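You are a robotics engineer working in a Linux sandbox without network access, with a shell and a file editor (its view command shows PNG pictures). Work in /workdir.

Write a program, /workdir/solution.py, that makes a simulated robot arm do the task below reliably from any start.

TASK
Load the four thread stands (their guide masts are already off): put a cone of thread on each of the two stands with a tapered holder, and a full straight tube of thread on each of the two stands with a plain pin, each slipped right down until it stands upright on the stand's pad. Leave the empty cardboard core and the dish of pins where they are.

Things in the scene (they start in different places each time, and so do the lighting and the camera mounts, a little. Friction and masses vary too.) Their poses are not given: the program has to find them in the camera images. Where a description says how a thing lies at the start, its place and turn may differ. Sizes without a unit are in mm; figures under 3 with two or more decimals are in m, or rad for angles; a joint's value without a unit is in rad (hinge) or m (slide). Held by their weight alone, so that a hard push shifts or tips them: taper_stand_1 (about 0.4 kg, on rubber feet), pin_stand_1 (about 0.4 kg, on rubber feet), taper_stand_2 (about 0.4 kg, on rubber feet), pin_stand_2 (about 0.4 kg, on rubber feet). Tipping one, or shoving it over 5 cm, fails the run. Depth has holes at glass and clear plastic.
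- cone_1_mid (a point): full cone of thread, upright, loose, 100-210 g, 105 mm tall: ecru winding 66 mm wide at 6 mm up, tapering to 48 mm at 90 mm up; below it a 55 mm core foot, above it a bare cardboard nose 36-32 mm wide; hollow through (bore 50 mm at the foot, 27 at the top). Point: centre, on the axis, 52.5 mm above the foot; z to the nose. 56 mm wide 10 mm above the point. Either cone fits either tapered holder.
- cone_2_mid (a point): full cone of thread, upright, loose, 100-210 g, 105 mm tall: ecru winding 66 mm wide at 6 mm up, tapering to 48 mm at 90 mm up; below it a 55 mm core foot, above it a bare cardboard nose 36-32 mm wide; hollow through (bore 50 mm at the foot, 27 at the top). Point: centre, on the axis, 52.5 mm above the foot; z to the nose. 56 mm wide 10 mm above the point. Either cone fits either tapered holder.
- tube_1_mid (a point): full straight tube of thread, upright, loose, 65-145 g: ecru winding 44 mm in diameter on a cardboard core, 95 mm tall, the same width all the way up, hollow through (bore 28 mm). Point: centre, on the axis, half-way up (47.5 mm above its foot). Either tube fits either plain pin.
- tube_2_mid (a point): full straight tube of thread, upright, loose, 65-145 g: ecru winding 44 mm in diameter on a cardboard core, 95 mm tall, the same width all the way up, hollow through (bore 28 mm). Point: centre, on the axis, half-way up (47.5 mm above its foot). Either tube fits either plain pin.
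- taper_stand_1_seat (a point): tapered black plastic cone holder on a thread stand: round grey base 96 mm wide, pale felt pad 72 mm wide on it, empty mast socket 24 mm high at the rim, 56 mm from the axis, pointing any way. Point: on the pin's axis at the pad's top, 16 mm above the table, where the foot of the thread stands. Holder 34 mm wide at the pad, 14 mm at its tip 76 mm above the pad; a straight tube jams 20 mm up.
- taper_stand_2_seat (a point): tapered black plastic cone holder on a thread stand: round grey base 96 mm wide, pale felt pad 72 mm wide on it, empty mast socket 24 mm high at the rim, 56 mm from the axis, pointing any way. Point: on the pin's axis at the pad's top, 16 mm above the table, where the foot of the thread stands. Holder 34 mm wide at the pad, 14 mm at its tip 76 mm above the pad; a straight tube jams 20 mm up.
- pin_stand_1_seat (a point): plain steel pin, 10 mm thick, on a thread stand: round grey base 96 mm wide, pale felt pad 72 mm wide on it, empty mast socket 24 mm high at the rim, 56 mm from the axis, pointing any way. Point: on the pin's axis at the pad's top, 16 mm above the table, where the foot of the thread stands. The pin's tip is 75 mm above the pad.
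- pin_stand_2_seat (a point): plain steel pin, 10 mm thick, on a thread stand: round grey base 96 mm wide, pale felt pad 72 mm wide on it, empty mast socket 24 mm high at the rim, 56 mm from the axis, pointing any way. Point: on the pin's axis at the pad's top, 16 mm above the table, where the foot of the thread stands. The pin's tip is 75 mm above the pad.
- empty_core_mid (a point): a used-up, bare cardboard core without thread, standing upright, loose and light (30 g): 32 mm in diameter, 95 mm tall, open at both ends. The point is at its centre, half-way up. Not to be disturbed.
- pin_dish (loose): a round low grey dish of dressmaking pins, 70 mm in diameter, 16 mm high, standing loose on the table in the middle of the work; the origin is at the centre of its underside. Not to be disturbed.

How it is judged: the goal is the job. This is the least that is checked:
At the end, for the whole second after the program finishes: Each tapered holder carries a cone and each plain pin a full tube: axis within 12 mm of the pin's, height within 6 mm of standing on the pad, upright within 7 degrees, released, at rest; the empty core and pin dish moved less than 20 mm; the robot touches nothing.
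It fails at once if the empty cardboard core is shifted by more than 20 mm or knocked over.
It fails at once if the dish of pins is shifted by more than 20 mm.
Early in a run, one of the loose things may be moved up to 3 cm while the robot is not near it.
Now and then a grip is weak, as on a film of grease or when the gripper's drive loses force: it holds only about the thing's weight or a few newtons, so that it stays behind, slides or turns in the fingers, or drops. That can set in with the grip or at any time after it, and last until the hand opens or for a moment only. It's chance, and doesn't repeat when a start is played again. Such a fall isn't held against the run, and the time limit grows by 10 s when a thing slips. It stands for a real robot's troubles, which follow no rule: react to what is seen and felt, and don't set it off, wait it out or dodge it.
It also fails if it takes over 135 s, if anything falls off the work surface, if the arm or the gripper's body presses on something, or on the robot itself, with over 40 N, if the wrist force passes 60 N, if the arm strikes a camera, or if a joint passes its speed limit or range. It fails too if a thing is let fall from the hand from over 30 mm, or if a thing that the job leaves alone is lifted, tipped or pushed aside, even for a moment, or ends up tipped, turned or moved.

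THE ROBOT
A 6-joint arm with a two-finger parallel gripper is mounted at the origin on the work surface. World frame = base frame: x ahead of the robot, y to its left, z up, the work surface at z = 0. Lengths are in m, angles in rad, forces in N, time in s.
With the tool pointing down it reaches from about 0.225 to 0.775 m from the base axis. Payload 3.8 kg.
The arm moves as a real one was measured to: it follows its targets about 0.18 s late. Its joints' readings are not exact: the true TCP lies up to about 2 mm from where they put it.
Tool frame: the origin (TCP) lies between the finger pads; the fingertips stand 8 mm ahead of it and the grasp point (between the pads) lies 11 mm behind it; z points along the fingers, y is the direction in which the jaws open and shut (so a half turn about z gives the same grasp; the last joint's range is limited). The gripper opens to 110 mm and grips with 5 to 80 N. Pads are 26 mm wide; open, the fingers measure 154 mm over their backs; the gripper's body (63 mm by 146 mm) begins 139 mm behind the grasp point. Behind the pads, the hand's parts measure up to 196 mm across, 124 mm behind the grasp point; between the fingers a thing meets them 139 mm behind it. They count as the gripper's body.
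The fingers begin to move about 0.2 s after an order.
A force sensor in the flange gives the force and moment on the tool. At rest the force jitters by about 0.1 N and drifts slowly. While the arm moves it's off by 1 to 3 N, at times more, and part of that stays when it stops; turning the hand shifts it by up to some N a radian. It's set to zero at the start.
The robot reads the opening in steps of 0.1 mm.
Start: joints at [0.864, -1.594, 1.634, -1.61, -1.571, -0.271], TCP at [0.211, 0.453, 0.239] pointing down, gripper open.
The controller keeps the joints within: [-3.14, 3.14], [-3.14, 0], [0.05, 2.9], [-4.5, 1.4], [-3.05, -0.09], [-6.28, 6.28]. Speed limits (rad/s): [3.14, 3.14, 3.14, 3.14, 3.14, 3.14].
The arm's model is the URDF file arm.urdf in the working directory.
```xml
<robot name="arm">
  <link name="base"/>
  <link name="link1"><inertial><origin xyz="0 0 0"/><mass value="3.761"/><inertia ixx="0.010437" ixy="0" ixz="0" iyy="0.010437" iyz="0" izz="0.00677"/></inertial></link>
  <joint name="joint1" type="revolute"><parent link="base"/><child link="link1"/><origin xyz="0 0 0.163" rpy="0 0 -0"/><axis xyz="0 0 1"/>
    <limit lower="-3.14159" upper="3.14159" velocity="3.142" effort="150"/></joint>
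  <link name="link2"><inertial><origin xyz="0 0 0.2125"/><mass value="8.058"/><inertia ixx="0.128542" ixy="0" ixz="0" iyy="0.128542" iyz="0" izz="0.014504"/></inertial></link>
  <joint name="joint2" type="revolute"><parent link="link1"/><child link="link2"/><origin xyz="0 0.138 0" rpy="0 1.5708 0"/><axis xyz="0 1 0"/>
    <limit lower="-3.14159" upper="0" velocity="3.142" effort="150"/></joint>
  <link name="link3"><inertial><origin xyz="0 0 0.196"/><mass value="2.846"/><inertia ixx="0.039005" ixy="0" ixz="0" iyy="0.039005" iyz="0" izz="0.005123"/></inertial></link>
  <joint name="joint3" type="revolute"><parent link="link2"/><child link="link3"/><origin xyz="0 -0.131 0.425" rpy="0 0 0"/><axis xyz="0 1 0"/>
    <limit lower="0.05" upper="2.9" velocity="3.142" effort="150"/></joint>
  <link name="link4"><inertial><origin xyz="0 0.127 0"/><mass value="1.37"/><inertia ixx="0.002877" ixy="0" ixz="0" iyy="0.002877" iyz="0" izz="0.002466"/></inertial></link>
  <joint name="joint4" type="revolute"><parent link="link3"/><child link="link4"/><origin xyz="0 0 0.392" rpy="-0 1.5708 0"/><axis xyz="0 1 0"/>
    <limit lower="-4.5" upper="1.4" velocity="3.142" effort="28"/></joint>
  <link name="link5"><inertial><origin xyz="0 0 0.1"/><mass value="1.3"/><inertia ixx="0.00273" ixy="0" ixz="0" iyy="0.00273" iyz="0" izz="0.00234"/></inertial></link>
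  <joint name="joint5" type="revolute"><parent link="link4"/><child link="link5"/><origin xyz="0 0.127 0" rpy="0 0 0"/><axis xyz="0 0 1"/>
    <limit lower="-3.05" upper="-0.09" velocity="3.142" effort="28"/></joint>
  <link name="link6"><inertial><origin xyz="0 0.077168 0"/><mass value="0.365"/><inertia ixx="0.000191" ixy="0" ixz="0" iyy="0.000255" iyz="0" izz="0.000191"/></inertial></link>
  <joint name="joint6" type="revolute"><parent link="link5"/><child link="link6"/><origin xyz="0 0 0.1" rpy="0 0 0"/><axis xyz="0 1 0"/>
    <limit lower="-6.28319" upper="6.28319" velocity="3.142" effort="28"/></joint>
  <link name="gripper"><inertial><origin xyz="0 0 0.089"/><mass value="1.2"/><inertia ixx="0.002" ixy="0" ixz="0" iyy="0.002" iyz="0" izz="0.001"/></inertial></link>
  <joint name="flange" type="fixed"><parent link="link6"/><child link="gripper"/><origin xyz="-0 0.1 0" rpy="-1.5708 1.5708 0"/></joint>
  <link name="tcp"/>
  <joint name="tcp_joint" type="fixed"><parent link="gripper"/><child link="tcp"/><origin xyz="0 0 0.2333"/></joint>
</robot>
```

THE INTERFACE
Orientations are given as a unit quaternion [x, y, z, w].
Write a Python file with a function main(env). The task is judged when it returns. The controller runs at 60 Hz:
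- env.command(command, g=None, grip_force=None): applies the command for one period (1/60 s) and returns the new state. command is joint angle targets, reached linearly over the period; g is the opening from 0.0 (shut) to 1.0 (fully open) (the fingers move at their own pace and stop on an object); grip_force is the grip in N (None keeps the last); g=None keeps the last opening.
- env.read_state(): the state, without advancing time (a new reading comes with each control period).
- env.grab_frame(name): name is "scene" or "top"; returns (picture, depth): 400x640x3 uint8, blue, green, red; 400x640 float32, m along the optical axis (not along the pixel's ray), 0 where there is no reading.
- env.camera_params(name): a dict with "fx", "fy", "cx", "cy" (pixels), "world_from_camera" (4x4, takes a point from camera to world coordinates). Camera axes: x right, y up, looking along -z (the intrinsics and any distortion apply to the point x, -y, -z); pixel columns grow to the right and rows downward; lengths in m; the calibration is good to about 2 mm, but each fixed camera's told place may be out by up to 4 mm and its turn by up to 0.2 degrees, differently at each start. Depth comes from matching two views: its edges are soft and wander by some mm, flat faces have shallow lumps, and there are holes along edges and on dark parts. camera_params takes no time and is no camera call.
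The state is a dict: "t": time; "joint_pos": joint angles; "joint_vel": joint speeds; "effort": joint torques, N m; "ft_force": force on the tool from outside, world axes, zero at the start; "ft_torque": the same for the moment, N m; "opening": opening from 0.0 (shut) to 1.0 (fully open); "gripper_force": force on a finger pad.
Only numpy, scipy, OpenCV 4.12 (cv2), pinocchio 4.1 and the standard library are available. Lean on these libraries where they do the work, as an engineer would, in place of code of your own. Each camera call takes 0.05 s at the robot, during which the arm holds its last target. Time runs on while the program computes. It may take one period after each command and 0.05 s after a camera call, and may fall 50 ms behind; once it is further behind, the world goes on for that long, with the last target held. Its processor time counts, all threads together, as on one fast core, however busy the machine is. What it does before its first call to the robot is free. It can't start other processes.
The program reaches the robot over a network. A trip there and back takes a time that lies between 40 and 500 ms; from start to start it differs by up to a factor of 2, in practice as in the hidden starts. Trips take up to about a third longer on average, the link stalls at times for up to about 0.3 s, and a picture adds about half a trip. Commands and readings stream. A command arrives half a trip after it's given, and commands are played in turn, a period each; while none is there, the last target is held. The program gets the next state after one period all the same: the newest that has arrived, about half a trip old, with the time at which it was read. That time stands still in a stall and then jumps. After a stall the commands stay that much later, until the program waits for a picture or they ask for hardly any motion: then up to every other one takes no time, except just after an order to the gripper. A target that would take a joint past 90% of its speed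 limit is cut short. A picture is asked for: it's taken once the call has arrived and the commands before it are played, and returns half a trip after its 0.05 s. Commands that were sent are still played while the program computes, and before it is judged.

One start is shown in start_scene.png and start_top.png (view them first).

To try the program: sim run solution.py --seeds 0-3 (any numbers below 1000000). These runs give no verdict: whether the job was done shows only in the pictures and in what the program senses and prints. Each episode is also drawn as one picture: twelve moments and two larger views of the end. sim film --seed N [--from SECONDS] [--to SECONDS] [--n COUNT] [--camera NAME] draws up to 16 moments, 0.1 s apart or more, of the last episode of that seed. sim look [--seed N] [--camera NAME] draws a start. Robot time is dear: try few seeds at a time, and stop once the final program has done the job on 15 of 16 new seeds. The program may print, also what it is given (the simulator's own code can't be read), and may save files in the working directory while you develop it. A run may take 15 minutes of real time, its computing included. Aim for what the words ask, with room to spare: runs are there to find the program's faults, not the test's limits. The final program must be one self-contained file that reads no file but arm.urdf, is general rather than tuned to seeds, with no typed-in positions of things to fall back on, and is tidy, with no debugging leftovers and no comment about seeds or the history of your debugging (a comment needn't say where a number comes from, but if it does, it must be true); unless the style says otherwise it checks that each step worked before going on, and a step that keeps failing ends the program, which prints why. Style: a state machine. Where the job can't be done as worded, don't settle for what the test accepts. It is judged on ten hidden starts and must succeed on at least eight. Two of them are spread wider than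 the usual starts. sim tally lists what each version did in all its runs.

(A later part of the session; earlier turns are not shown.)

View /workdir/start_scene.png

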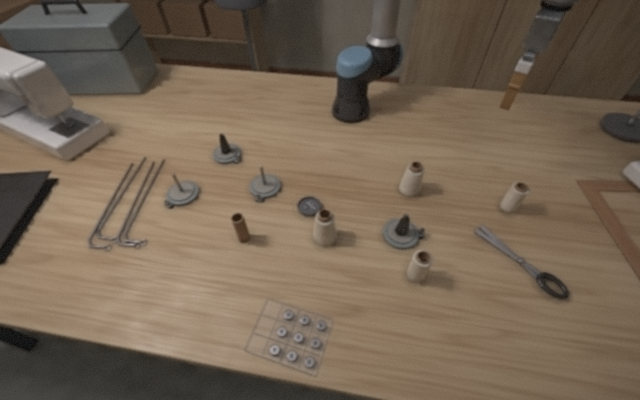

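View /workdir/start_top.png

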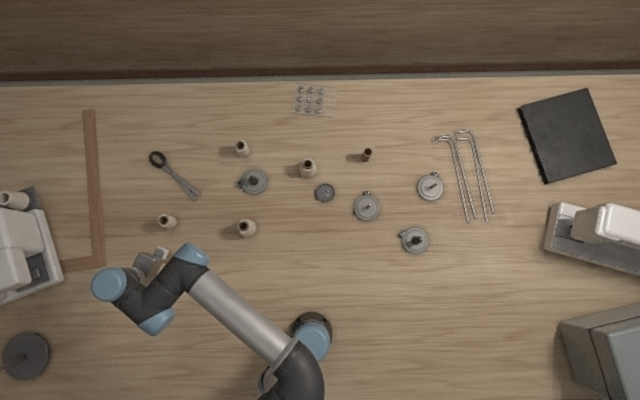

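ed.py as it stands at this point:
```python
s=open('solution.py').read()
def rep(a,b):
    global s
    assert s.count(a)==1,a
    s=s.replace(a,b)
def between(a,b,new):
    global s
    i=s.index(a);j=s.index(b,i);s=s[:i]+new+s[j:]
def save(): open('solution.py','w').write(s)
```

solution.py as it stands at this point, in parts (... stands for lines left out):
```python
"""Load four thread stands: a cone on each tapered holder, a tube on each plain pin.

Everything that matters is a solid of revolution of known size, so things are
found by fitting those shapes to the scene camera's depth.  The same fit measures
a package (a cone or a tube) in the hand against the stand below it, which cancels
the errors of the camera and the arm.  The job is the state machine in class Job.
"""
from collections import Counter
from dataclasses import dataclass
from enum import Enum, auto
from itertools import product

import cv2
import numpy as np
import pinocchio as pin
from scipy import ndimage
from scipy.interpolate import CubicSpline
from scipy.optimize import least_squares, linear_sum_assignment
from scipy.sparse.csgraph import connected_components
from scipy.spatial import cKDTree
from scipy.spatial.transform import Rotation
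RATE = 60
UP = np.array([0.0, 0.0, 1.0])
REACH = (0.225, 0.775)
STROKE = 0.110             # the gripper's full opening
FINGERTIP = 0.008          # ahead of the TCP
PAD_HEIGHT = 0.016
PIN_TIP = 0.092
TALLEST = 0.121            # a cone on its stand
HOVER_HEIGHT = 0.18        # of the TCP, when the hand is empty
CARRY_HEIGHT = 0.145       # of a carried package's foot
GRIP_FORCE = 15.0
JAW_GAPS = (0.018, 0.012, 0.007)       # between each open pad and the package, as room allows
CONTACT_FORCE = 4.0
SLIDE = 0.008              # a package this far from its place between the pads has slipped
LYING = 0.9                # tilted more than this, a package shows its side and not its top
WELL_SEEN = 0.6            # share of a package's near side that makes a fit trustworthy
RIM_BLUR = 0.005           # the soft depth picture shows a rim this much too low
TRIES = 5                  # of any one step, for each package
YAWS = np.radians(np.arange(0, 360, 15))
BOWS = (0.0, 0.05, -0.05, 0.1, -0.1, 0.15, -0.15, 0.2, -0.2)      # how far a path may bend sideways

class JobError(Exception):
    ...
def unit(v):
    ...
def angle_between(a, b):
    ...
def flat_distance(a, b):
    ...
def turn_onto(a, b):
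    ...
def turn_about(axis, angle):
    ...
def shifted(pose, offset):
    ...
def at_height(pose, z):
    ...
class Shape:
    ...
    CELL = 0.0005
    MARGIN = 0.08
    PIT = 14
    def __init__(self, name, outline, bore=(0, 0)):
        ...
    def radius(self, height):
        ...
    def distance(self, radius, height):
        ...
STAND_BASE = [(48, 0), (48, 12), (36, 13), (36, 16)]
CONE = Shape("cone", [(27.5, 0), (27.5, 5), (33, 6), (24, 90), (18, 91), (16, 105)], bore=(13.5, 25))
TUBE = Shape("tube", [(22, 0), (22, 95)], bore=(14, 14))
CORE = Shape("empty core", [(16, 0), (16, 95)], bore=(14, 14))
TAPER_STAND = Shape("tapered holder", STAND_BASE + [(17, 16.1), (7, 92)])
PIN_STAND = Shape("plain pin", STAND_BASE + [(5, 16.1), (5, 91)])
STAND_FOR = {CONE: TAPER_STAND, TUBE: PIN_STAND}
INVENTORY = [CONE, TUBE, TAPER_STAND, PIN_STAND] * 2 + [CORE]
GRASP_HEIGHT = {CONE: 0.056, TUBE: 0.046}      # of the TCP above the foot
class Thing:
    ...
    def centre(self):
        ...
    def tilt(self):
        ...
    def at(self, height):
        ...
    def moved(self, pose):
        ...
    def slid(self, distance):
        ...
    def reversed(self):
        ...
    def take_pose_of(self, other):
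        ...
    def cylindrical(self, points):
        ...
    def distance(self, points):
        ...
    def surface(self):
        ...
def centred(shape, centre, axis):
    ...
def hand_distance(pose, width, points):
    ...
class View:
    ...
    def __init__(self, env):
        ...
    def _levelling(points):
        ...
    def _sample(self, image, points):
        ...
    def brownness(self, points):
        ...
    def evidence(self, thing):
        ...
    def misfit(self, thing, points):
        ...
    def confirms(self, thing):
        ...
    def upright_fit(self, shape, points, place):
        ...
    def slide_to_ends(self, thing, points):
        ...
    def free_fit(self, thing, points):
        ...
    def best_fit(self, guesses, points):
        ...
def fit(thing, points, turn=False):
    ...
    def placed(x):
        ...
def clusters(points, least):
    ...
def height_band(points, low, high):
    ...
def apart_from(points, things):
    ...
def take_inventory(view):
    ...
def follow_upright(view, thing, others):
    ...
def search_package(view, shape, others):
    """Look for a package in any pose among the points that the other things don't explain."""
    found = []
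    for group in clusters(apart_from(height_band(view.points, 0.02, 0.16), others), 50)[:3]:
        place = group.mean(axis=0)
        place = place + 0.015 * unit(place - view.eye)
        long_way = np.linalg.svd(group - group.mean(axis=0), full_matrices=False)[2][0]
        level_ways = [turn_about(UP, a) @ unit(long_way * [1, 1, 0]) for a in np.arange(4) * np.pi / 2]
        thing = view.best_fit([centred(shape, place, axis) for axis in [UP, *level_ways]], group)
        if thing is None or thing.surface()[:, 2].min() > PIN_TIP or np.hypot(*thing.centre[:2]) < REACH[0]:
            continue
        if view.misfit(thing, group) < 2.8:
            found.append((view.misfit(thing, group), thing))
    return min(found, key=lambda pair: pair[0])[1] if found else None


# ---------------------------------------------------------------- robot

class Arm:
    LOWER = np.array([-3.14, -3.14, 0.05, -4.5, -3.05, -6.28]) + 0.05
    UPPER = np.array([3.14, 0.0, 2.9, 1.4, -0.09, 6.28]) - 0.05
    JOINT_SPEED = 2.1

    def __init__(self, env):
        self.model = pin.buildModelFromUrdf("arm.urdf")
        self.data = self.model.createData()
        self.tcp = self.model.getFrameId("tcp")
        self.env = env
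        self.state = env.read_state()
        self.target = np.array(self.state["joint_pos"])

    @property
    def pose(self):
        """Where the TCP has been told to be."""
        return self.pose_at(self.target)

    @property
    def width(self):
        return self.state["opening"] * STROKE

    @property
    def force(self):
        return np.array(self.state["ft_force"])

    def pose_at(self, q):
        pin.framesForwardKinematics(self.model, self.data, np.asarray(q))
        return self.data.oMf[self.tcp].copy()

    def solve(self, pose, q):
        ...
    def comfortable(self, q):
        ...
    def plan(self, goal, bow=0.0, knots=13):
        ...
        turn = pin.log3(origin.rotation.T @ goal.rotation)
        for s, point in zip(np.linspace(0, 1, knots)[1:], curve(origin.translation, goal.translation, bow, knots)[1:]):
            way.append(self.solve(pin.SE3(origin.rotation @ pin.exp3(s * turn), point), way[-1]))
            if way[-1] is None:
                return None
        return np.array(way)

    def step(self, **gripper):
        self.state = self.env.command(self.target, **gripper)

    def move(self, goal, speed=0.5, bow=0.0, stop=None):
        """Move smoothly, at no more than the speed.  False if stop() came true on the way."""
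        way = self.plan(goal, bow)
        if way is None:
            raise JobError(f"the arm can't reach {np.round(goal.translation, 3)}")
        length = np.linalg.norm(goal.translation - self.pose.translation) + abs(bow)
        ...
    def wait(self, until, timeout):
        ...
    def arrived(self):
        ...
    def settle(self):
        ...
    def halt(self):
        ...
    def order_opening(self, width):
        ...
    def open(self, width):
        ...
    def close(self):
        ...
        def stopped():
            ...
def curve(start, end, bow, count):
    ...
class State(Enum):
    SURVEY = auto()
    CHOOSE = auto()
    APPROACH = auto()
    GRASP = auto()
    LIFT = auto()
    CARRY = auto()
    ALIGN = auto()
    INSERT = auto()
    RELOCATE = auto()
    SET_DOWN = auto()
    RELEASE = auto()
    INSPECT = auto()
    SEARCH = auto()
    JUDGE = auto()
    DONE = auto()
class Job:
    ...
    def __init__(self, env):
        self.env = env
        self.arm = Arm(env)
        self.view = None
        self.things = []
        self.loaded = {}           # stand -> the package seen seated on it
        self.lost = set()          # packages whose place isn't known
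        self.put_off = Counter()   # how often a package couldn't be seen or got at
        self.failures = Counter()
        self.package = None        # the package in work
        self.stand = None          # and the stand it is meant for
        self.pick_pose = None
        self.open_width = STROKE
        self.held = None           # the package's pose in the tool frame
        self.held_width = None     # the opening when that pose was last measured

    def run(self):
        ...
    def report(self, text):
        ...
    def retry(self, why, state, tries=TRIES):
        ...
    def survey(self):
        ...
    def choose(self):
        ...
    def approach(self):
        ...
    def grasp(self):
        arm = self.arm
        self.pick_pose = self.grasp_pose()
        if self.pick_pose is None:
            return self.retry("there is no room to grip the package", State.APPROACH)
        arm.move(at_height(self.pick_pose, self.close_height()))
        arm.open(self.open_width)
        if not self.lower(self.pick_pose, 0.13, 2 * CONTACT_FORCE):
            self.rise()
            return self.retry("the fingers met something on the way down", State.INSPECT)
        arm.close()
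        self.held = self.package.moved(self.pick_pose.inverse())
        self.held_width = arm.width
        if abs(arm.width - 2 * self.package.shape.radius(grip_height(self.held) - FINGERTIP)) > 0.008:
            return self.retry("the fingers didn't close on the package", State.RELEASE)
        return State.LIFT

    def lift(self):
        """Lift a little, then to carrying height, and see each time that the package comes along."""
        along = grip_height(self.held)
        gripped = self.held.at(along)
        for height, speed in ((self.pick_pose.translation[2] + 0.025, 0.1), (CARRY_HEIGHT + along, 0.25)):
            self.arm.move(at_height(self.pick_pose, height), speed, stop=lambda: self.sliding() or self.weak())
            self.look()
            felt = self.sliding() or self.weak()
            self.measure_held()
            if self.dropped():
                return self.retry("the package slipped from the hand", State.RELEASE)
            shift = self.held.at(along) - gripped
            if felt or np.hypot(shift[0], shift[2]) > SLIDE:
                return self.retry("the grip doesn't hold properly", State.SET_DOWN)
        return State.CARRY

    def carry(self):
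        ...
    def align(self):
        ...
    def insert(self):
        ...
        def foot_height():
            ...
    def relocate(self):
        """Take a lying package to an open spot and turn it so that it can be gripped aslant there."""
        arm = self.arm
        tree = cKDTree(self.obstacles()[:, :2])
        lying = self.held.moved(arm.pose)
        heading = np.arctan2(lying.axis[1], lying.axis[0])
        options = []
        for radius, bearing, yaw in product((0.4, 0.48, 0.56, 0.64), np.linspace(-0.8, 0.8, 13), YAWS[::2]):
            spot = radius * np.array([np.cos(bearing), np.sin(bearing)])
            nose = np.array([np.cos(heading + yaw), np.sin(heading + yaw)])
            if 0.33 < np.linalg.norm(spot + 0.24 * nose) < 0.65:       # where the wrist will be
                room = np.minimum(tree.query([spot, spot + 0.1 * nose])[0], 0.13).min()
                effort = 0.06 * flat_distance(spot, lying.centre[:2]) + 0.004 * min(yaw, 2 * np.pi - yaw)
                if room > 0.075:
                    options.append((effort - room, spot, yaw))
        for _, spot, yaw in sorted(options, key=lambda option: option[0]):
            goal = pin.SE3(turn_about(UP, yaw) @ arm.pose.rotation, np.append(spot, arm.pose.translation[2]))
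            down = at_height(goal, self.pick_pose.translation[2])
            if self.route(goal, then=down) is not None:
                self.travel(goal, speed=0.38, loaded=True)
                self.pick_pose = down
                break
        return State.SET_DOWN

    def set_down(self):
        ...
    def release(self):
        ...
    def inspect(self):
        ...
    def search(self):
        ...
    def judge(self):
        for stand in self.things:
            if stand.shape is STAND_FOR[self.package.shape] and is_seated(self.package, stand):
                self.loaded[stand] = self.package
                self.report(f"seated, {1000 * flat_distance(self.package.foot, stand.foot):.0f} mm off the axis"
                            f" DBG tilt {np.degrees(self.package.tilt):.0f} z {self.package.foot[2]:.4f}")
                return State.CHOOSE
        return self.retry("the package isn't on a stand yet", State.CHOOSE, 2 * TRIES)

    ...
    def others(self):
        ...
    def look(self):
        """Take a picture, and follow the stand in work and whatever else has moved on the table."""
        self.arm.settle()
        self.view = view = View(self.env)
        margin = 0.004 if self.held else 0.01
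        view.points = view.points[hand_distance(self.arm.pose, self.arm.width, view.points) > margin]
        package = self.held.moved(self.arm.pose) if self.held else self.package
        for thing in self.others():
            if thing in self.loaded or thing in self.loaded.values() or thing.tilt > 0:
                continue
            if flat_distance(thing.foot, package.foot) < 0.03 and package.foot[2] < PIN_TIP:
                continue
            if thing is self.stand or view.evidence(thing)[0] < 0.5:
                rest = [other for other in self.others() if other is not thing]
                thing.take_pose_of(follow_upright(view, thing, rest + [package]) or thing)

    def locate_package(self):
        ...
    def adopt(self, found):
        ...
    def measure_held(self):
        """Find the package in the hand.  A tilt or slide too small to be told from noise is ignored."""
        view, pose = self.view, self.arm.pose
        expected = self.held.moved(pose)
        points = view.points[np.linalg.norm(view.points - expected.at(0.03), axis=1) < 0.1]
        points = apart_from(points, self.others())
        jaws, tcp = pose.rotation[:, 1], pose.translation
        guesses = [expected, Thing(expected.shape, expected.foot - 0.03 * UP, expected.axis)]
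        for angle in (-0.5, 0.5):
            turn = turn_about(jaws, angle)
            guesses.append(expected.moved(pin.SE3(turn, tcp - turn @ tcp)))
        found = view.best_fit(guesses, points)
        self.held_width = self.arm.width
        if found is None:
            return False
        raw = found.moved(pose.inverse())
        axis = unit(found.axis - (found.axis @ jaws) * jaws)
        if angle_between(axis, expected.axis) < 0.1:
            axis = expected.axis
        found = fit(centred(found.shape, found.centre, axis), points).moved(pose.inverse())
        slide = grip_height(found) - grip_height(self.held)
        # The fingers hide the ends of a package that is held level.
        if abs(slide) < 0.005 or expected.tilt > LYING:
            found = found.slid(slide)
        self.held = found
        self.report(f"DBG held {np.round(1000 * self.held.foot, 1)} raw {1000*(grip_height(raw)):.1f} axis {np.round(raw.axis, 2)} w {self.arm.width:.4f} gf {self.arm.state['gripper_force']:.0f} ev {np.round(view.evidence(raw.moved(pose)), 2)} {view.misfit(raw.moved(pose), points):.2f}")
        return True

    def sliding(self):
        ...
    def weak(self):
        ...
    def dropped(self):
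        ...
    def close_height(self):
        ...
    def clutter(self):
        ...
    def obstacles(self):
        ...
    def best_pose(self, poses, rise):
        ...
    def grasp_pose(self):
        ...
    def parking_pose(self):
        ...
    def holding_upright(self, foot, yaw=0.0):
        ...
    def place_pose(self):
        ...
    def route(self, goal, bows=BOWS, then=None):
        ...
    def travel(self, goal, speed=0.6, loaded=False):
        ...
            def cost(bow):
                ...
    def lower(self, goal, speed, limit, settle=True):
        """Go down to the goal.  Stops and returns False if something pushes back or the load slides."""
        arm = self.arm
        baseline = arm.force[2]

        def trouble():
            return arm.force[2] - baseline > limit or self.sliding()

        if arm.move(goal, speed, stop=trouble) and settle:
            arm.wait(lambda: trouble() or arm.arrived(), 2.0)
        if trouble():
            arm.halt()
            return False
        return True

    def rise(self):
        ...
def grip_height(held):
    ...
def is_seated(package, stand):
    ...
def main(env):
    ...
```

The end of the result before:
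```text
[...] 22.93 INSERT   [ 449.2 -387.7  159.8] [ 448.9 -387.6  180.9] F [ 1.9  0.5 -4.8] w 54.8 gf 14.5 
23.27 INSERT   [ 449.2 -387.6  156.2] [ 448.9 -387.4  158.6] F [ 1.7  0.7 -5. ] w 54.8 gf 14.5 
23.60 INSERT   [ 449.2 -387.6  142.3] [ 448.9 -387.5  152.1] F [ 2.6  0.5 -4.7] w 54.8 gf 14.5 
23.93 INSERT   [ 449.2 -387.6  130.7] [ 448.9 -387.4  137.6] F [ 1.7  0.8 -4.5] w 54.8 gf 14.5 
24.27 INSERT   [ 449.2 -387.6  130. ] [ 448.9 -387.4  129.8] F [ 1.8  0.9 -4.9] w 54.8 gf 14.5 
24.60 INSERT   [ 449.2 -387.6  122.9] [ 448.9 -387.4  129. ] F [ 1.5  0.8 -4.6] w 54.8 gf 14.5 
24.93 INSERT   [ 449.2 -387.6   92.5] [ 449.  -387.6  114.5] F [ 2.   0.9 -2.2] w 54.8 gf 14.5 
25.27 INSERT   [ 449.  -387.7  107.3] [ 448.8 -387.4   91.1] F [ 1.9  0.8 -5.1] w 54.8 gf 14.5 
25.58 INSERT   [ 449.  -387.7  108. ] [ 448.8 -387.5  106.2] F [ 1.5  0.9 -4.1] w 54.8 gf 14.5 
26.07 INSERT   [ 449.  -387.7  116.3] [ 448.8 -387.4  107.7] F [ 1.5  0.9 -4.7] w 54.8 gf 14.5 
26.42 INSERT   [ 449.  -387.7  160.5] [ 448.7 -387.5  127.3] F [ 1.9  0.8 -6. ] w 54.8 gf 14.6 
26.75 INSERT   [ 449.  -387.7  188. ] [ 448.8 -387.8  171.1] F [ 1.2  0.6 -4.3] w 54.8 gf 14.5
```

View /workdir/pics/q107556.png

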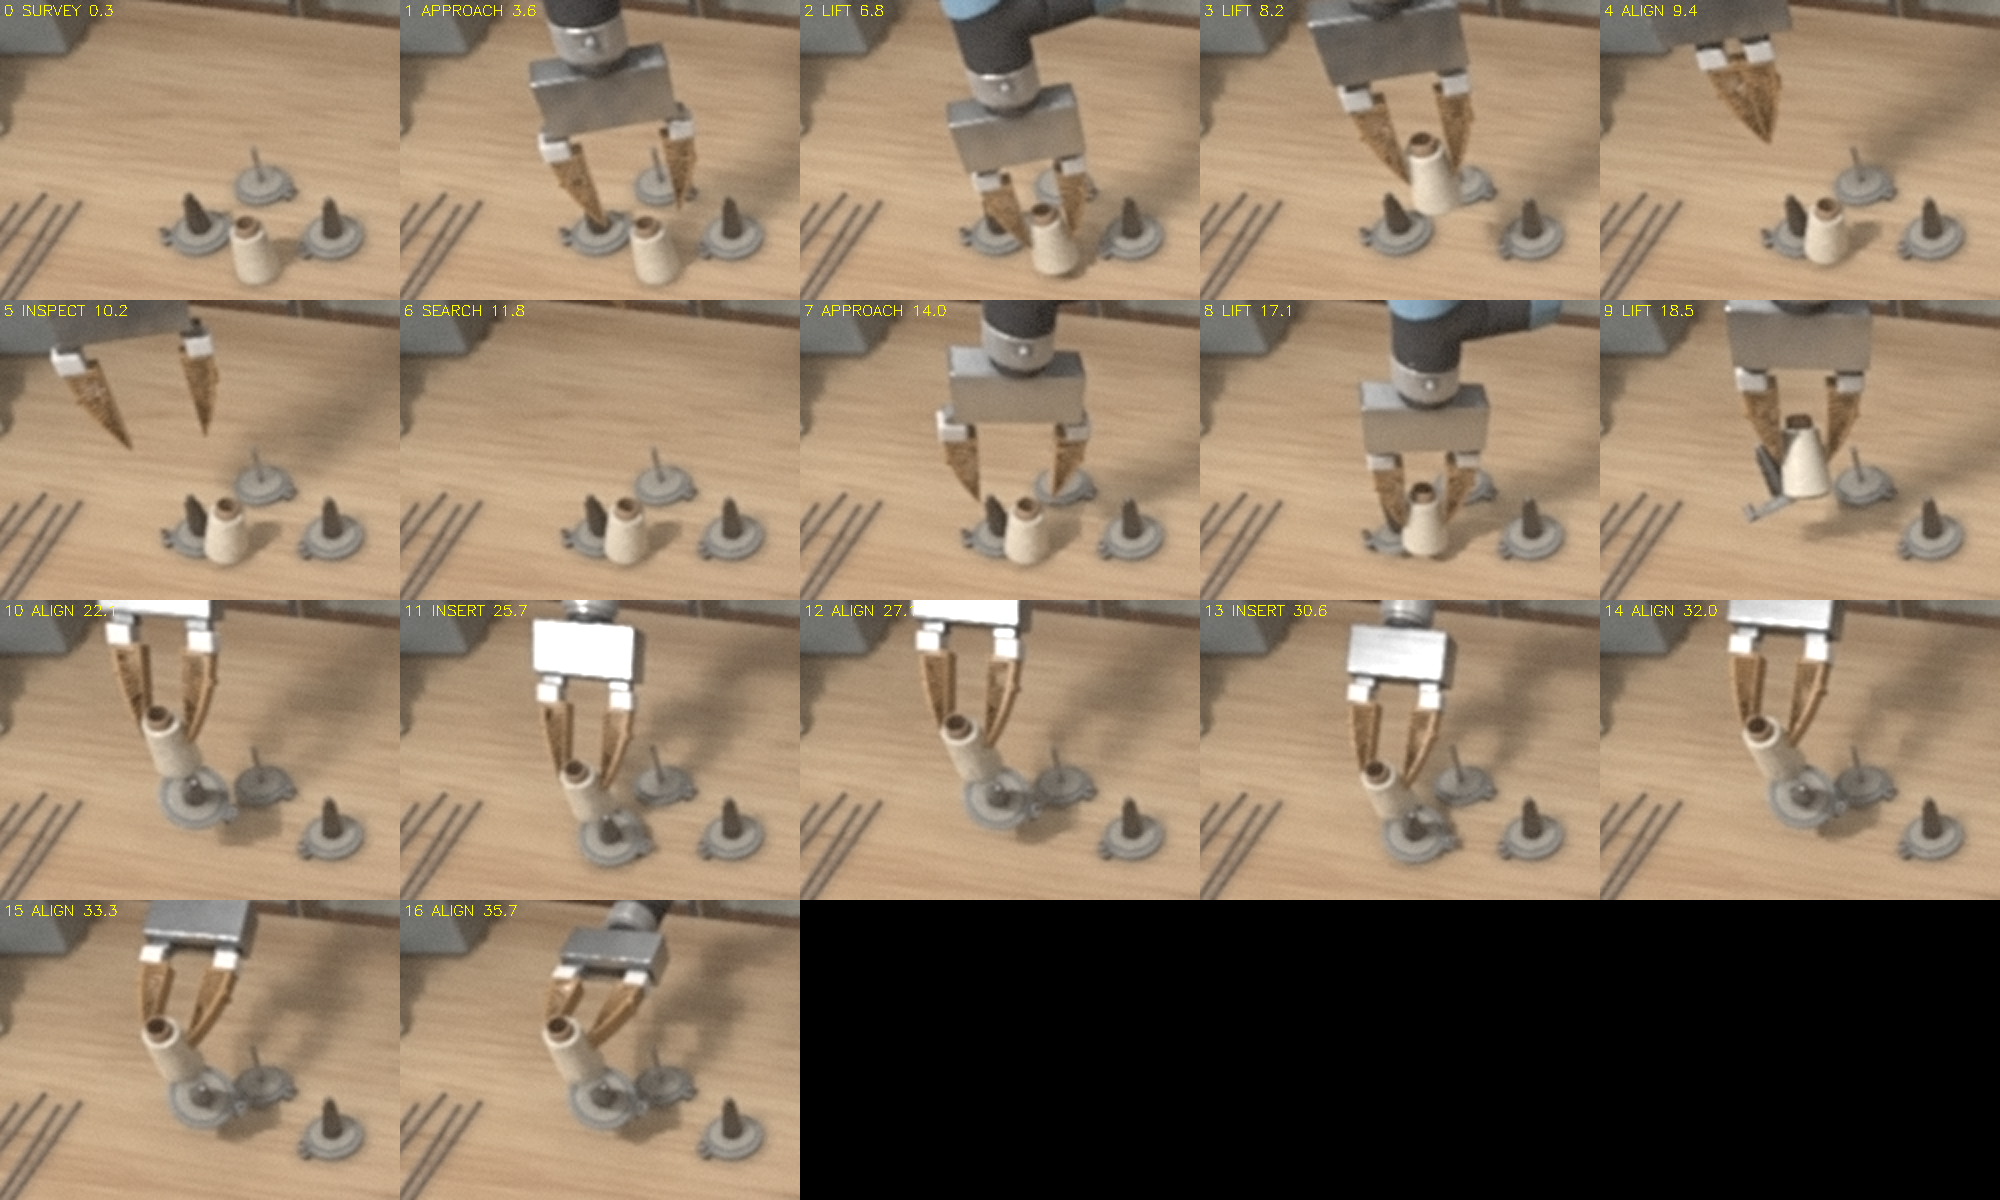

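```bash
cd /workdir; python3 - <<'E'
import ed,re
from ed import *
ed.s=re.sub(r'        self.report\(f"DBG.*\n','',ed.s)
rep('''mm off the axis"
                            f" DBG tilt {np.degrees(self.package.tilt):.0f} z {self.package.foot[2]:.4f}")''','''mm off the axis")''')
rep("        raw = found.moved(pose.inverse())\n","")
rep('''            if flat_distance(thing.foot, package.foot) < 0.03 and package.foot[2] < PIN_TIP:
                continue
''','')
rep("down = at_height(goal, self.pick_pose.translation[2])","down = shifted(goal, -lying.surface()[:, 2].min() * UP)")
rep("CONTACT_FORCE = 4.0\n","CONTACT_FORCE = 4.0\nTOO_HEAVY = 4.5            # more than any package weighs, the sensor's error included\n")
rep('''        arm.close()
''','''        self.unloaded_force = arm.steady_force()
        arm.close()
''')
rep('''        self.held = None           # the''','''        self.unloaded_force = 0.0
        self.held = None           # the''')
rep('''                return self.retry("the grip doesn't hold properly", State.SET_DOWN)
''','''                return self.retry("the grip doesn't hold properly", State.SET_DOWN)
            if self.unloaded_force - self.arm.steady_force() > TOO_HEAVY:
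                return self.retry("the package is caught on something", State.SET_DOWN)
''')
rep('''    @property
    def force(self):
        return np.array(self.state["ft_force"])
''','''    @property
    def force(self):
        """The upward force on the tool."""
        return self.state["ft_force"][2]

    def steady_force(self):
        return np.mean(self.recent_forces)
''')
rep("baseline = arm.force[2]","baseline = arm.steady_force()")
rep("arm.force[2] - baseline","arm.force - baseline")
rep('''        self.target = np.array(self.state["joint_pos"])
''','''        self.target = np.array(self.state["joint_pos"])
        self.recent_forces = deque([self.force], maxlen=6)
''')
rep('''**gripper)

    def move''','''**gripper)
        self.recent_forces.append(self.force)

    def move''')
rep("import Counter","import Counter, deque")
save()
E
cat solution.py; awk 'length>120' solution.py
```

```text
"""Load four thread stands: a cone on each tapered holder, a tube on each plain pin.

Everything that matters is a solid of revolution of known size, so things are
found by fitting those shapes to the scene camera's depth.  The same fit measures
a package (a cone or a tube) in the hand against the stand below it, which cancels
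the errors of the camera and the arm.  The job is the state machine in class Job.
"""
from collections import Counter, deque
from dataclasses import dataclass
from enum import Enum, auto
from itertools import product

import cv2
import numpy as np
import pinocchio as pin
from scipy import ndimage
from scipy.interpolate import CubicSpline
from scipy.optimize import least_squares, linear_sum_assignment
from scipy.sparse.csgraph import connected_components
from scipy.spatial import cKDTree
from scipy.spatial.transform import Rotation

RATE = 60
UP = np.array([0.0, 0.0, 1.0])
REACH = (0.225, 0.775)
STROKE = 0.110             # the gripper's full opening
FINGERTIP = 0.008          # ahead of the TCP
PAD_HEIGHT = 0.016
PIN_TIP = 0.092
TALLEST = 0.121            # a cone on its stand
HOVER_HEIGHT = 0.18        # of the TCP, when the hand is empty
CARRY_HEIGHT = 0.145       # of a carried package's foot
GRIP_FORCE = 15.0
JAW_GAPS = (0.018, 0.012, 0.007)       # between each open pad and the package, as room allows
CONTACT_FORCE = 4.0
TOO_HEAVY = 4.5            # more than any package weighs, the sensor's error included
SLIDE = 0.008              # a package this far from its place between the pads has slipped
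LYING = 0.9                # tilted more than this, a package shows its side and not its top
WELL_SEEN = 0.6            # share of a package's near side that makes a fit trustworthy
RIM_BLUR = 0.005           # the soft depth picture shows a rim this much too low
TRIES = 5                  # of any one step, for each package
YAWS = np.radians(np.arange(0, 360, 15))
BOWS = (0.0, 0.05, -0.05, 0.1, -0.1, 0.15, -0.15, 0.2, -0.2)      # how far a path may bend sideways


class JobError(Exception):
    """The job can't go on."""


def unit(v):
    return v / np.linalg.norm(v)


def angle_between(a, b):
    return float(np.arccos(np.clip(a @ b, -1.0, 1.0)))


def flat_distance(a, b):
    return np.linalg.norm((a - b)[..., :2], axis=-1)


def turn_onto(a, b):
    """The smallest rotation that takes direction a to direction b."""
    return pin.Quaternion.FromTwoVectors(a, b).matrix()


def turn_about(axis, angle):
    return Rotation.from_rotvec(angle * axis).as_matrix()


def shifted(pose, offset):
    return pin.SE3(pose.rotation, pose.translation + offset)


def at_height(pose, z):
    return shifted(pose, (z - pose.translation[2]) * UP)


# ---------------------------------------------------------------- shapes

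class Shape:
    """A solid of revolution, given in mm by its outline (radius, height) and its bore's radius at top and foot.

    The camera sees only the mouths of a bore, so it is modelled as a pit in each end.
    """
    CELL = 0.0005
    MARGIN = 0.08
    PIT = 14

    def __init__(self, name, outline, bore=(0, 0)):
        self.name = name
        self.outline = np.array(outline) / 1000.0
        self.height = self.outline[-1, 1]
        top, pit = outline[-1][1], self.PIT if any(bore) else 0
        inside = [(bore[0], top), (bore[0], top - pit), (0, top - pit), (0, pit), (bore[1], pit), (bore[1], 0)]
        section = np.array([*outline, *inside]) / 1000.0
        solid = np.zeros((560, 240), np.uint8)
        cells = (section + [0.0, self.MARGIN]) / self.CELL
        cv2.fillPoly(solid, [np.round(cells).astype(np.int32)], 1)
        self.field = self.CELL * (ndimage.distance_transform_edt(1 - solid)
                                  - ndimage.distance_transform_edt(solid) + solid)
        h, a = np.meshgrid(np.linspace(0.002, self.height - 0.002, 20),
                           np.linspace(0, 2 * np.pi, 32, endpoint=False))
        h, a = h.ravel(), a.ravel()
        self.normals = np.c_[np.cos(a), np.sin(a), np.zeros_like(a)]
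        self.samples = self.normals * self.radius(h)[:, None] + np.outer(h, UP)

    def radius(self, height):
        return np.interp(height, self.outline[:, 1], self.outline[:, 0])

    def distance(self, radius, height):
        """Signed distance to the surface, positive outside."""
        cells = [(height + self.MARGIN) / self.CELL, radius / self.CELL]
        return ndimage.map_coordinates(self.field, cells, order=1, mode="nearest")


STAND_BASE = [(48, 0), (48, 12), (36, 13), (36, 16)]
CONE = Shape("cone", [(27.5, 0), (27.5, 5), (33, 6), (24, 90), (18, 91), (16, 105)], bore=(13.5, 25))
TUBE = Shape("tube", [(22, 0), (22, 95)], bore=(14, 14))
CORE = Shape("empty core", [(16, 0), (16, 95)], bore=(14, 14))
TAPER_STAND = Shape("tapered holder", STAND_BASE + [(17, 16.1), (7, 92)])
PIN_STAND = Shape("plain pin", STAND_BASE + [(5, 16.1), (5, 91)])
STAND_FOR = {CONE: TAPER_STAND, TUBE: PIN_STAND}
INVENTORY = [CONE, TUBE, TAPER_STAND, PIN_STAND] * 2 + [CORE]
GRASP_HEIGHT = {CONE: 0.056, TUBE: 0.046}      # of the TCP above the foot


@dataclass(eq=False)
class Thing:
    shape: Shape
    foot: np.ndarray
    axis: np.ndarray

    @property
    def centre(self):
        return self.at(self.shape.height / 2)

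    @property
    def tilt(self):
        return angle_between(self.axis, UP)

    def at(self, height):
        return self.foot + height * self.axis

    def moved(self, pose):
        return Thing(self.shape, pose.act(self.foot), pose.rotation @ self.axis)

    def slid(self, distance):
        return Thing(self.shape, self.at(distance), self.axis)

    def reversed(self):
        return Thing(self.shape, self.at(self.shape.height), -self.axis)

    def take_pose_of(self, other):
        self.foot, self.axis = other.foot, other.axis

    def cylindrical(self, points):
        """Each point's distance from the axis and its height along it."""
        offsets = points - self.foot
        height = offsets @ self.axis
        return np.sqrt(np.maximum((offsets ** 2).sum(axis=1) - height ** 2, 0.0)), height

    def distance(self, points):
        return self.shape.distance(*self.cylindrical(points))

    def surface(self):
        return self.foot + self.shape.samples @ turn_onto(UP, self.axis).T


def centred(shape, centre, axis):
    return Thing(shape, centre - shape.height / 2 * axis, axis)


def hand_distance(pose, width, points):
    """Distance of each point from the hand, taken as a few boxes."""
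    local = (points - pose.translation) @ pose.rotation
    local[:, :2] = np.abs(local[:, :2])
    half = width / 2
    boxes = [([0.0, half, -0.015], [0.013, half + 0.014, FINGERTIP]),
             ([0.0, half, -0.050], [0.013, half + 0.026, -0.015]),
             ([0.0, half, -0.100], [0.016, half + 0.042, -0.050]),
             ([0.0, 0.0, -0.150], [0.022, 0.098, -0.100]),
             ([0.0, 0.0, -0.350], [0.045, 0.073, -0.150])]
    return np.min([np.linalg.norm(local - np.clip(local, low, high), axis=1) for low, high in boxes], axis=0)


# ---------------------------------------------------------------- vision

class View:
    """One picture of the scene camera as world points, levelled on the table."""

    def __init__(self, env):
        self.params = p = env.camera_params("scene")
        self.picture, self.depth = env.grab_frame("scene")
        rows, cols = np.nonzero(self.depth)
        d = self.depth[rows, cols]
        mount = np.array(p["world_from_camera"])
        local = np.c_[(cols - p["cx"]) / p["fx"] * d, (p["cy"] - rows) / p["fy"] * d, -d]
        points = local @ mount[:3, :3].T + mount[:3, 3]
        radius = np.hypot(points[:, 0], points[:, 1])
        inside = (radius > REACH[0] - 0.03) & (radius < REACH[1] + 0.1) & (points[:, 0] > 0.0)
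        level = self._levelling(points[inside][::12])
        self.pose = level * pin.SE3(mount[:3, :3], mount[:3, 3])
        self.eye = self.pose.translation
        # Points that float between an edge and what lies behind it are left out.
        filled = np.where(self.depth > 0, self.depth, cv2.medianBlur(self.depth, 3))
        jump = cv2.morphologyEx(filled, cv2.MORPH_GRADIENT, cv2.getStructuringElement(cv2.MORPH_CROSS, (3, 3)))
        points = points[inside & (jump[rows, cols] < 0.035)] @ level.rotation.T + level.translation
        self.points = points[(points[:, 2] > 0.007) & (points[:, 2] < 0.35)]

    @staticmethod
    def _levelling(points):
        """The small correction that puts the table at z = 0."""
        middle = np.append(points[:, :2].mean(axis=0), 0.0)
        basis = np.c_[points[:, :2] - middle[:2], np.ones(len(points))]
        plane = np.zeros(3)
        for band in (0.015, 0.007, 0.004):
            table = np.abs(points[:, 2] - basis @ plane) < band
            plane = np.linalg.lstsq(basis[table], points[table, 2], rcond=None)[0]
        turn = turn_onto(np.array([-plane[0], -plane[1], 1.0]), UP)
        return pin.SE3(turn, middle - turn @ (middle + plane[2] * UP))

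    def _sample(self, image, points):
        """The image's values at the points' pixels, and the points' depths."""
        p, local = self.params, (points - self.eye) @ self.pose.rotation
        depth = -local[:, 2]
        pixels = [p["cy"] - p["fy"] * local[:, 1] / depth, p["cx"] + p["fx"] * local[:, 0] / depth]
        return ndimage.map_coordinates(image, pixels, order=0), depth

    def brownness(self, points):
        blue, green, red = (np.median(self._sample(self.picture[..., k], points)[0]) for k in range(3))
        return (red - blue) / (red + green + blue + 1.0)

    def evidence(self, thing):
        """The shares of the thing's near side that are (seen, seen through)."""
        normals = thing.shape.normals @ turn_onto(UP, thing.axis).T
        sight = self.eye - thing.centre
        across = unit(sight - (sight @ thing.axis) * thing.axis)
        measured, expected = self._sample(self.depth, thing.surface()[normals @ across > 0.6])
        gap = measured - expected
        return np.mean(np.abs(gap) < 0.009), np.mean(gap > 0.015)

    def misfit(self, thing, points):
        """About 1 to 2 if the thing is really there, more if it isn't."""
        off_surface = np.minimum(np.abs(thing.distance(points)), 0.006).mean()
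        in_table = max(-0.004 - thing.surface()[:, 2].min(), 0.0)
        return 1000 * off_surface + 200 * in_table + 3 * self.evidence(thing)[1]

    def confirms(self, thing):
        seen, through = self.evidence(thing)
        return seen > 0.3 and through < 0.4

    def upright_fit(self, shape, points, place):
        """Fit a shape that stands on the table and whose near side is at the place."""
        foot = place * [1, 1, 0] + 0.6 * shape.radius(0.06) * unit((place - self.eye) * [1, 1, 0])
        return fit(Thing(shape, foot, UP), points)

    def slide_to_ends(self, thing, points):
        """Move a package along its axis: to its top rim or, if it lies, to where it fits best."""
        if thing.tilt < LYING:
            radius, height = thing.cylindrical(points)
            length = thing.shape.height
            rim = height[(radius < 0.018) & (height > length / 2) & (height < length + 0.04)]
            shift = np.percentile(rim, 90) + RIM_BLUR - length if len(rim) > 15 else 0.0
        else:
            shifts = np.linspace(-0.024, 0.024, 9)
            misfits = np.array([self.misfit(thing.slid(shift), points) for shift in shifts])
            shift = np.average(shifts, weights=np.exp((misfits.min() - misfits) / 0.1))
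        return thing.slid(shift)

    def free_fit(self, thing, points):
        for _ in range(2):
            thing = self.slide_to_ends(fit(thing, points, turn=True), points)
        return thing

    def best_fit(self, guesses, points):
        """The best free fit from any of the guesses, or None if the picture doesn't bear it out."""
        if len(points) < 40:
            return None
        fits = [thing for thing in (self.free_fit(guess, points) for guess in guesses) if self.confirms(thing)]
        return min(fits, key=lambda thing: self.misfit(thing, points), default=None)


def fit(thing, points, turn=False):
    """Move the thing across its axis, and turn it if asked, until it lies on the points."""
    points = points[::1 + len(points) // 400]
    frame, centre, half = turn_onto(UP, thing.axis), thing.centre, thing.shape.height / 2

    def placed(x):
        axis = unit(frame @ [x[2], x[3], half]) if turn else thing.axis
        return centred(thing.shape, centre + frame[:, :2] @ x[:2], axis)

    result = least_squares(lambda x: 1000 * placed(x).distance(points), np.zeros(4 if turn else 2),
                           loss="cauchy", f_scale=2.0, x_scale=0.005, ftol=1e-3, max_nfev=25)
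    return placed(result.x)


def clusters(points, least):
    if len(points) < least:
        return []
    tree = cKDTree(points)
    _, labels = connected_components(tree.sparse_distance_matrix(tree, 0.010, output_type="coo_matrix"))
    return sorted((points[labels == k] for k in np.flatnonzero(np.bincount(labels) >= least)), key=len, reverse=True)


def height_band(points, low, high):
    return points[(points[:, 2] > low) & (points[:, 2] < high)]


def apart_from(points, things):
    for thing in things:
        points = points[thing.distance(points) > 0.009]
    return points


def take_inventory(view):
    """Tell which upright thing is which.  None unless all of them are found."""
    points = height_band(view.points, 0.0, TALLEST)
    places = []
    for group in clusters(height_band(points, 0.028, TALLEST), 10) + clusters(height_band(points, 0.011, 0.02), 100):
        place = np.median(group, axis=0)
        if np.hypot(*place[:2]) < REACH[1] + 0.04 and all(flat_distance(place, p) > 0.06 for p in places):
            places.append(place)
    if len(places) < len(INVENTORY):
        return None
    fits, costs = [], []
    for place in places:
        near = points[flat_distance(points, place) < 0.05]
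        found = {shape: view.upright_fit(shape, near, place) for shape in set(INVENTORY)}
        cost = {shape: view.misfit(thing, near) for shape, thing in found.items()}
        cost[CORE] -= 15 * (view.brownness(near) - 0.14)
        fits.append([found[shape] for shape in INVENTORY])
        costs.append([cost[shape] for shape in INVENTORY])
    things = [fits[i][j] for i, j in zip(*linear_sum_assignment(costs))]
    return things if all(view.confirms(thing) for thing in things) else None


def follow_upright(view, thing, others):
    """The thing's present pose, if it stands on the table within a few cm of where it was."""
    points = height_band(view.points, 0.0, TALLEST)
    points = apart_from(points[flat_distance(points, thing.foot) < 0.085], others)
    if len(points) < 40:
        return None
    fits = [fit(Thing(thing.shape, thing.foot * [1, 1, 0], UP), points)]
    for group in clusters(height_band(points, 0.028, TALLEST), 10)[:2]:
        fits.append(view.upright_fit(thing.shape, points, np.median(group, axis=0)))
    best, least = None, 2.8
< truncated lines 348-686 >
...GHT + 0.01:
            return State.RELEASE
        in_line = flat_distance(arm.pose.act(self.held.foot), self.stand.foot) < 0.008
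        if seen and slid and (in_line or foot_height() < PIN_TIP - 0.01):
            self.report("the package slid in the fingers")
            return State.INSERT
        arm.move(shifted(arm.pose, (PIN_TIP + 0.035 - foot_height()) * UP), 0.15)
        return self.retry("the package didn't go down on the stand", State.ALIGN)

    def relocate(self):
        """Take a lying package to an open spot and turn it so that it can be gripped aslant there."""
        arm = self.arm
        tree = cKDTree(self.obstacles()[:, :2])
        lying = self.held.moved(arm.pose)
        heading = np.arctan2(lying.axis[1], lying.axis[0])
        options = []
        for radius, bearing, yaw in product((0.4, 0.48, 0.56, 0.64), np.linspace(-0.8, 0.8, 13), YAWS[::2]):
            spot = radius * np.array([np.cos(bearing), np.sin(bearing)])
            nose = np.array([np.cos(heading + yaw), np.sin(heading + yaw)])
            if 0.33 < np.linalg.norm(spot + 0.24 * nose) < 0.65:       # where the wrist will be
                room = np.minimum(tree.query([spot, spot + 0.1 * nose])[0], 0.13).min()
                effort = 0.06 * flat_distance(spot, lying.centre[:2]) + 0.004 * min(yaw, 2 * np.pi - yaw)
                if room > 0.075:
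                    options.append((effort - room, spot, yaw))
        for _, spot, yaw in sorted(options, key=lambda option: option[0]):
            goal = pin.SE3(turn_about(UP, yaw) @ arm.pose.rotation, np.append(spot, arm.pose.translation[2]))
            down = shifted(goal, -lying.surface()[:, 2].min() * UP)
            if self.route(goal, then=down) is not None:
                self.travel(goal, speed=0.38, loaded=True)
                self.pick_pose = down
                break
        return State.SET_DOWN

    def set_down(self):
        """Put the package down on the table below, to grip it anew."""
        if self.dropped():
            return State.RELEASE
        pose = self.arm.pose
        gap = self.held.moved(pose).surface()[:, 2].min()
        lifted = pose.translation[2] - self.pick_pose.translation[2]
        goal = shifted(pose, -max(min(gap, lifted), 0.0) * UP)
        self.lower(goal, 0.15, 2 * CONTACT_FORCE)
        if self.dropped() or self.arm.pose.translation[2] < goal.translation[2] + 0.01:
            return State.RELEASE
        self.look()
        slid = self.sliding()
        self.measure_held()
        return State.SET_DOWN if slid else self.retry("the package isn't down yet", State.SET_DOWN)

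    def release(self):
        self.arm.open(self.open_width)
        self.package.take_pose_of(self.held.moved(self.arm.pose))
        self.held = None
        self.rise()
        return State.INSPECT

    def inspect(self):
        """Look for the package where the hand left it."""
        self.look()
        return State.JUDGE if self.locate_package() else State.SEARCH

    def search(self):
        """Move the arm out of the view and look for the package everywhere."""
        self.rise()
        self.travel(self.parking_pose())
        self.look()
        found = search_package(self.view, self.package.shape, self.others())
        if found is None or (self.view.evidence(found)[0] < WELL_SEEN and not self.put_off[self.package]):
            self.lost.add(self.package)
            self.put_off[self.package] += 1
            return self.retry("the package can't be seen properly", State.CHOOSE)
        self.lost.discard(self.package)
        self.adopt(found)
        return State.JUDGE

    def judge(self):
        for stand in self.things:
            if stand.shape is STAND_FOR[self.package.shape] and is_seated(self.package, stand):
                self.loaded[stand] = self.package
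                self.report(f"seated, {1000 * flat_distance(self.package.foot, stand.foot):.0f} mm off the axis")
                return State.CHOOSE
        return self.retry("the package isn't on a stand yet", State.CHOOSE, 2 * TRIES)

    # ---- seeing and feeling

    def others(self):
        return [thing for thing in self.things if thing is not self.package and thing not in self.lost]

    def look(self):
        """Take a picture, and follow the stand in work and whatever else has moved on the table."""
        self.arm.settle()
        self.view = view = View(self.env)
        margin = 0.004 if self.held else 0.01
        view.points = view.points[hand_distance(self.arm.pose, self.arm.width, view.points) > margin]
        package = self.held.moved(self.arm.pose) if self.held else self.package
        for thing in self.others():
            if thing in self.loaded or thing in self.loaded.values() or thing.tilt > 0:
                continue
            if thing is self.stand or view.evidence(thing)[0] < 0.5:
                rest = [other for other in self.others() if other is not thing]
                thing.take_pose_of(follow_upright(view, thing, rest + [package]) or thing)

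    def locate_package(self):
        """Find the package at or near its last place while it is out of the hand."""
        view, package = self.view, self.package
        # A stand's model would take away points of a package that sits on it.
        others = [thing for thing in self.others() if flat_distance(thing.foot, package.foot) > 0.015]
        points = height_band(view.points, 0.02, HOVER_HEIGHT - 0.02)
        near = apart_from(points[package.distance(points) < 0.02], others)
        found = view.best_fit([package], near)
        if found is None or view.evidence(found)[0] < WELL_SEEN or view.misfit(found, near) > 2.4:
            found = follow_upright(view, package, others) if package.tilt == 0 else None
        if found is not None:
            self.adopt(found)
        return found is not None

    def adopt(self, found):
        """Take a fit as the package's pose.  One that stands on the table is known to be level."""
        if found.shape is TUBE and found.axis[2] < 0:
            found = found.reversed()
        if found.tilt < 0.17 and abs(found.foot[2]) < 0.008:
            found = follow_upright(self.view, found, self.others()) or found
        self.package.take_pose_of(found)

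    def measure_held(self):
        """Find the package in the hand.  A tilt or slide too small to be told from noise is ignored."""
        view, pose = self.view, self.arm.pose
        expected = self.held.moved(pose)
        points = view.points[np.linalg.norm(view.points - expected.at(0.03), axis=1) < 0.1]
        points = apart_from(points, self.others())
        jaws, tcp = pose.rotation[:, 1], pose.translation
        guesses = [expected, Thing(expected.shape, expected.foot - 0.03 * UP, expected.axis)]
        for angle in (-0.5, 0.5):
            turn = turn_about(jaws, angle)
            guesses.append(expected.moved(pin.SE3(turn, tcp - turn @ tcp)))
        found = view.best_fit(guesses, points)
        self.held_width = self.arm.width
        if found is None:
            return False
        axis = unit(found.axis - (found.axis @ jaws) * jaws)
        if angle_between(axis, expected.axis) < 0.1:
            axis = expected.axis
        found = fit(centred(found.shape, found.centre, axis), points).moved(pose.inverse())
        slide = grip_height(found) - grip_height(self.held)
        # The fingers hide the ends of a package that is held level.
        if abs(slide) < 0.005 or expected.tilt > LYING:
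            found = found.slid(slide)
        self.held = found
        return True

    def sliding(self):
        """The fingers follow a cone that slides, and any package that leaves them."""
        return self.held is not None and self.arm.width < self.held_width - 0.001

    def weak(self):
        return self.arm.state["gripper_force"] < 0.6 * GRIP_FORCE

    def dropped(self):
        return self.held is not None and self.arm.width < 0.028

    # ---- choosing poses

    def close_height(self):
        """The TCP's height with the fingers just above the package and its neighbours."""
        return max(TALLEST, self.package.surface()[:, 2].max() + 0.01) + FINGERTIP + 0.004

    def clutter(self):
        """Points on whatever else is on the table: the dish, tools, a package that has been knocked over."""
        loose = apart_from(height_band(self.view.points, 0.0, 0.07), self.things)
        return np.vstack([np.empty((0, 3))] + clusters(loose, 25))

    def obstacles(self):
        return np.vstack([self.clutter()[::2]] + [thing.surface() for thing in self.others()])

    def best_pose(self, poses, rise):
        """A reachable pose in which the open hand is clear and leaves the package in view, or None.

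        The poses come with a cost each; the hand gets there from the given distance above.
        The opening that goes with the pose is left in open_width.
        """
        place = poses[0][0].translation
        obstacles = self.obstacles()
        obstacles = obstacles[flat_distance(obstacles, place) < 0.28]
        sight = place + np.outer(np.linspace(0.04, 0.3, 12), unit(self.view.eye - place))
        present = self.arm.pose.rotation
        scored = []
        for pose, cost in poses:
            options = []
            for gap in JAW_GAPS:
                width = 2 * (self.package.shape.radius(0.04) + gap)
                clearance = hand_distance(pose, width, obstacles).min(initial=0.025)
                options.append((3 * min(clearance, gap) + clearance, clearance, width))
            room, clearance, width = max(options)
            in_view = hand_distance(pose, STROKE / 2, sight).min(initial=0.03)
            turn = np.linalg.norm(pin.log3(present.T @ pose.rotation))
            if clearance > 0.003:
                scored.append((cost + 0.004 * turn - room - in_view, pose, width))
        for _, pose, width in sorted(scored, key=lambda option: option[0]):
            if self.route(shifted(pose, rise * UP), (0.0, 0.15, -0.15), then=pose) is not None:
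                self.open_width = width
                return pose
        return None

    def grasp_pose(self):
        """Along the axis if the package stands; aslant if it lies, so that it can be turned upright.

        The slant is a share of the package's tilt.  Failing that, any grip from above will do to relocate it.
        """
        package = self.package
        along = GRASP_HEIGHT[package.shape]
        poses = []
        if package.tilt < 0.5:
            frame = turn_onto(UP, package.axis) @ np.diag([1.0, -1.0, -1.0])
            poses = [(pin.SE3(turn_about(package.axis, yaw) @ frame, package.at(along)), 0.0) for yaw in YAWS]
        else:
            for axis in (package.axis, -package.axis) if package.shape is TUBE else (package.axis,):
                jaws = unit(np.cross(UP, axis))
                for share, aside, above in product((0.5, 0.4, 0.62, 0.0, -0.3), (0.0, 0.018), (0.002, 0.009)):
                    fingers = -turn_about(jaws, share * angle_between(axis, UP)) @ UP
                    tcp = centred(package.shape, package.centre, axis).at(along + aside) + above * UP
                    cost = 0.2 * abs(share - 0.5) + aside + 2 * above
                    poses += [(pin.SE3(np.c_[np.cross(y, fingers), y, fingers], tcp), cost) for y in (jaws, -jaws)]
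        pose = self.best_pose(poses, HOVER_HEIGHT - package.at(along)[2])
        if pose is not None and package.shape is TUBE and package.axis @ pose.rotation[:, 2] > 0.1:
            package.take_pose_of(package.reversed())
        return pose

    def parking_pose(self):
        """High, drawn back and pointing down, where the hand hides nothing from the camera."""
        pose = self.arm.pose
        rotation = turn_onto(pose.rotation[:, 2], -UP) @ pose.rotation
        return pin.SE3(rotation, 0.42 * unit(pose.translation * [1, 1, 0]) + 0.34 * UP)

    def holding_upright(self, foot, yaw=0.0):
        """The tool pose that holds the package upright with its foot at the given point."""
        present = self.arm.pose.rotation
        rotation = turn_about(UP, yaw) @ turn_onto(present @ self.held.axis, UP) @ present
        return pin.SE3(rotation, foot - rotation @ self.held.foot)

    def place_pose(self):
        """The tool pose over the stand, turned so that the hand will have room when it comes down."""
        rise = CARRY_HEIGHT - PAD_HEIGHT
        pose = self.best_pose([(self.holding_upright(self.stand.at(PAD_HEIGHT), yaw), 0.0) for yaw in YAWS], rise)
        return None if pose is None else shifted(pose, rise * UP)

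    # ---- moving

    def route(self, goal, bows=BOWS, then=None):
        """The first of the bows with which the arm gets to the goal (and can then go on), or None."""
        for bow in bows:
            way = self.arm.plan(goal, bow)
            if way is not None and all(self.arm.comfortable(q) for q in way[2:]):
                return bow if then is None or self.arm.comfortable(self.arm.solve(then, way[-1])) else None
        return None

    def travel(self, goal, speed=0.6, loaded=False):
        """Cross the table.  A load is kept away from the things to be left alone, in case it falls."""
        start, bows = self.arm.pose.translation, BOWS
        if loaded:
            delicate = [self.clutter()] + [thing.surface() for thing in self.things if thing.shape is CORE]
            tree = cKDTree(np.vstack(delicate)[:, :2])

            def cost(bow):
                points = curve(start, goal.translation, bow, 30)
                exposure = np.exp(-(tree.query(points[:, :2])[0] / 0.08) ** 2).mean()
                return np.linalg.norm(np.diff(points, axis=0), axis=1).sum() * (1 + 5 * exposure)

            bows = sorted(BOWS, key=cost)
        self.arm.move(goal, speed, self.route(goal, bows) or 0.0)

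    def lower(self, goal, speed, limit, settle=True):
        """Go down to the goal.  Stops and returns False if something pushes back or the load slides."""
        arm = self.arm
        baseline = arm.steady_force()

        def trouble():
            return arm.force - baseline > limit or self.sliding()

        if arm.move(goal, speed, stop=trouble) and settle:
            arm.wait(lambda: trouble() or arm.arrived(), 2.0)
        if trouble():
            arm.halt()
            return False
        return True

    def rise(self):
        pose = self.arm.pose
        if pose.translation[2] < HOVER_HEIGHT - 0.001:
            self.arm.move(at_height(pose, HOVER_HEIGHT), 0.3)


def grip_height(held):
    """The TCP's height along a package that is given in the tool frame."""
    return -held.foot @ held.axis


def is_seated(package, stand):
    """Down over the pin, to within what the camera can tell."""
    return (flat_distance(package.foot, stand.foot) < 0.017 and package.tilt < 0.15
            and abs(package.foot[2] - PAD_HEIGHT) < 0.007)


def main(env):
    job = Job(env)
    try:
        job.run()
    except JobError as error:
        job.report(f"stopped: {error}")
```

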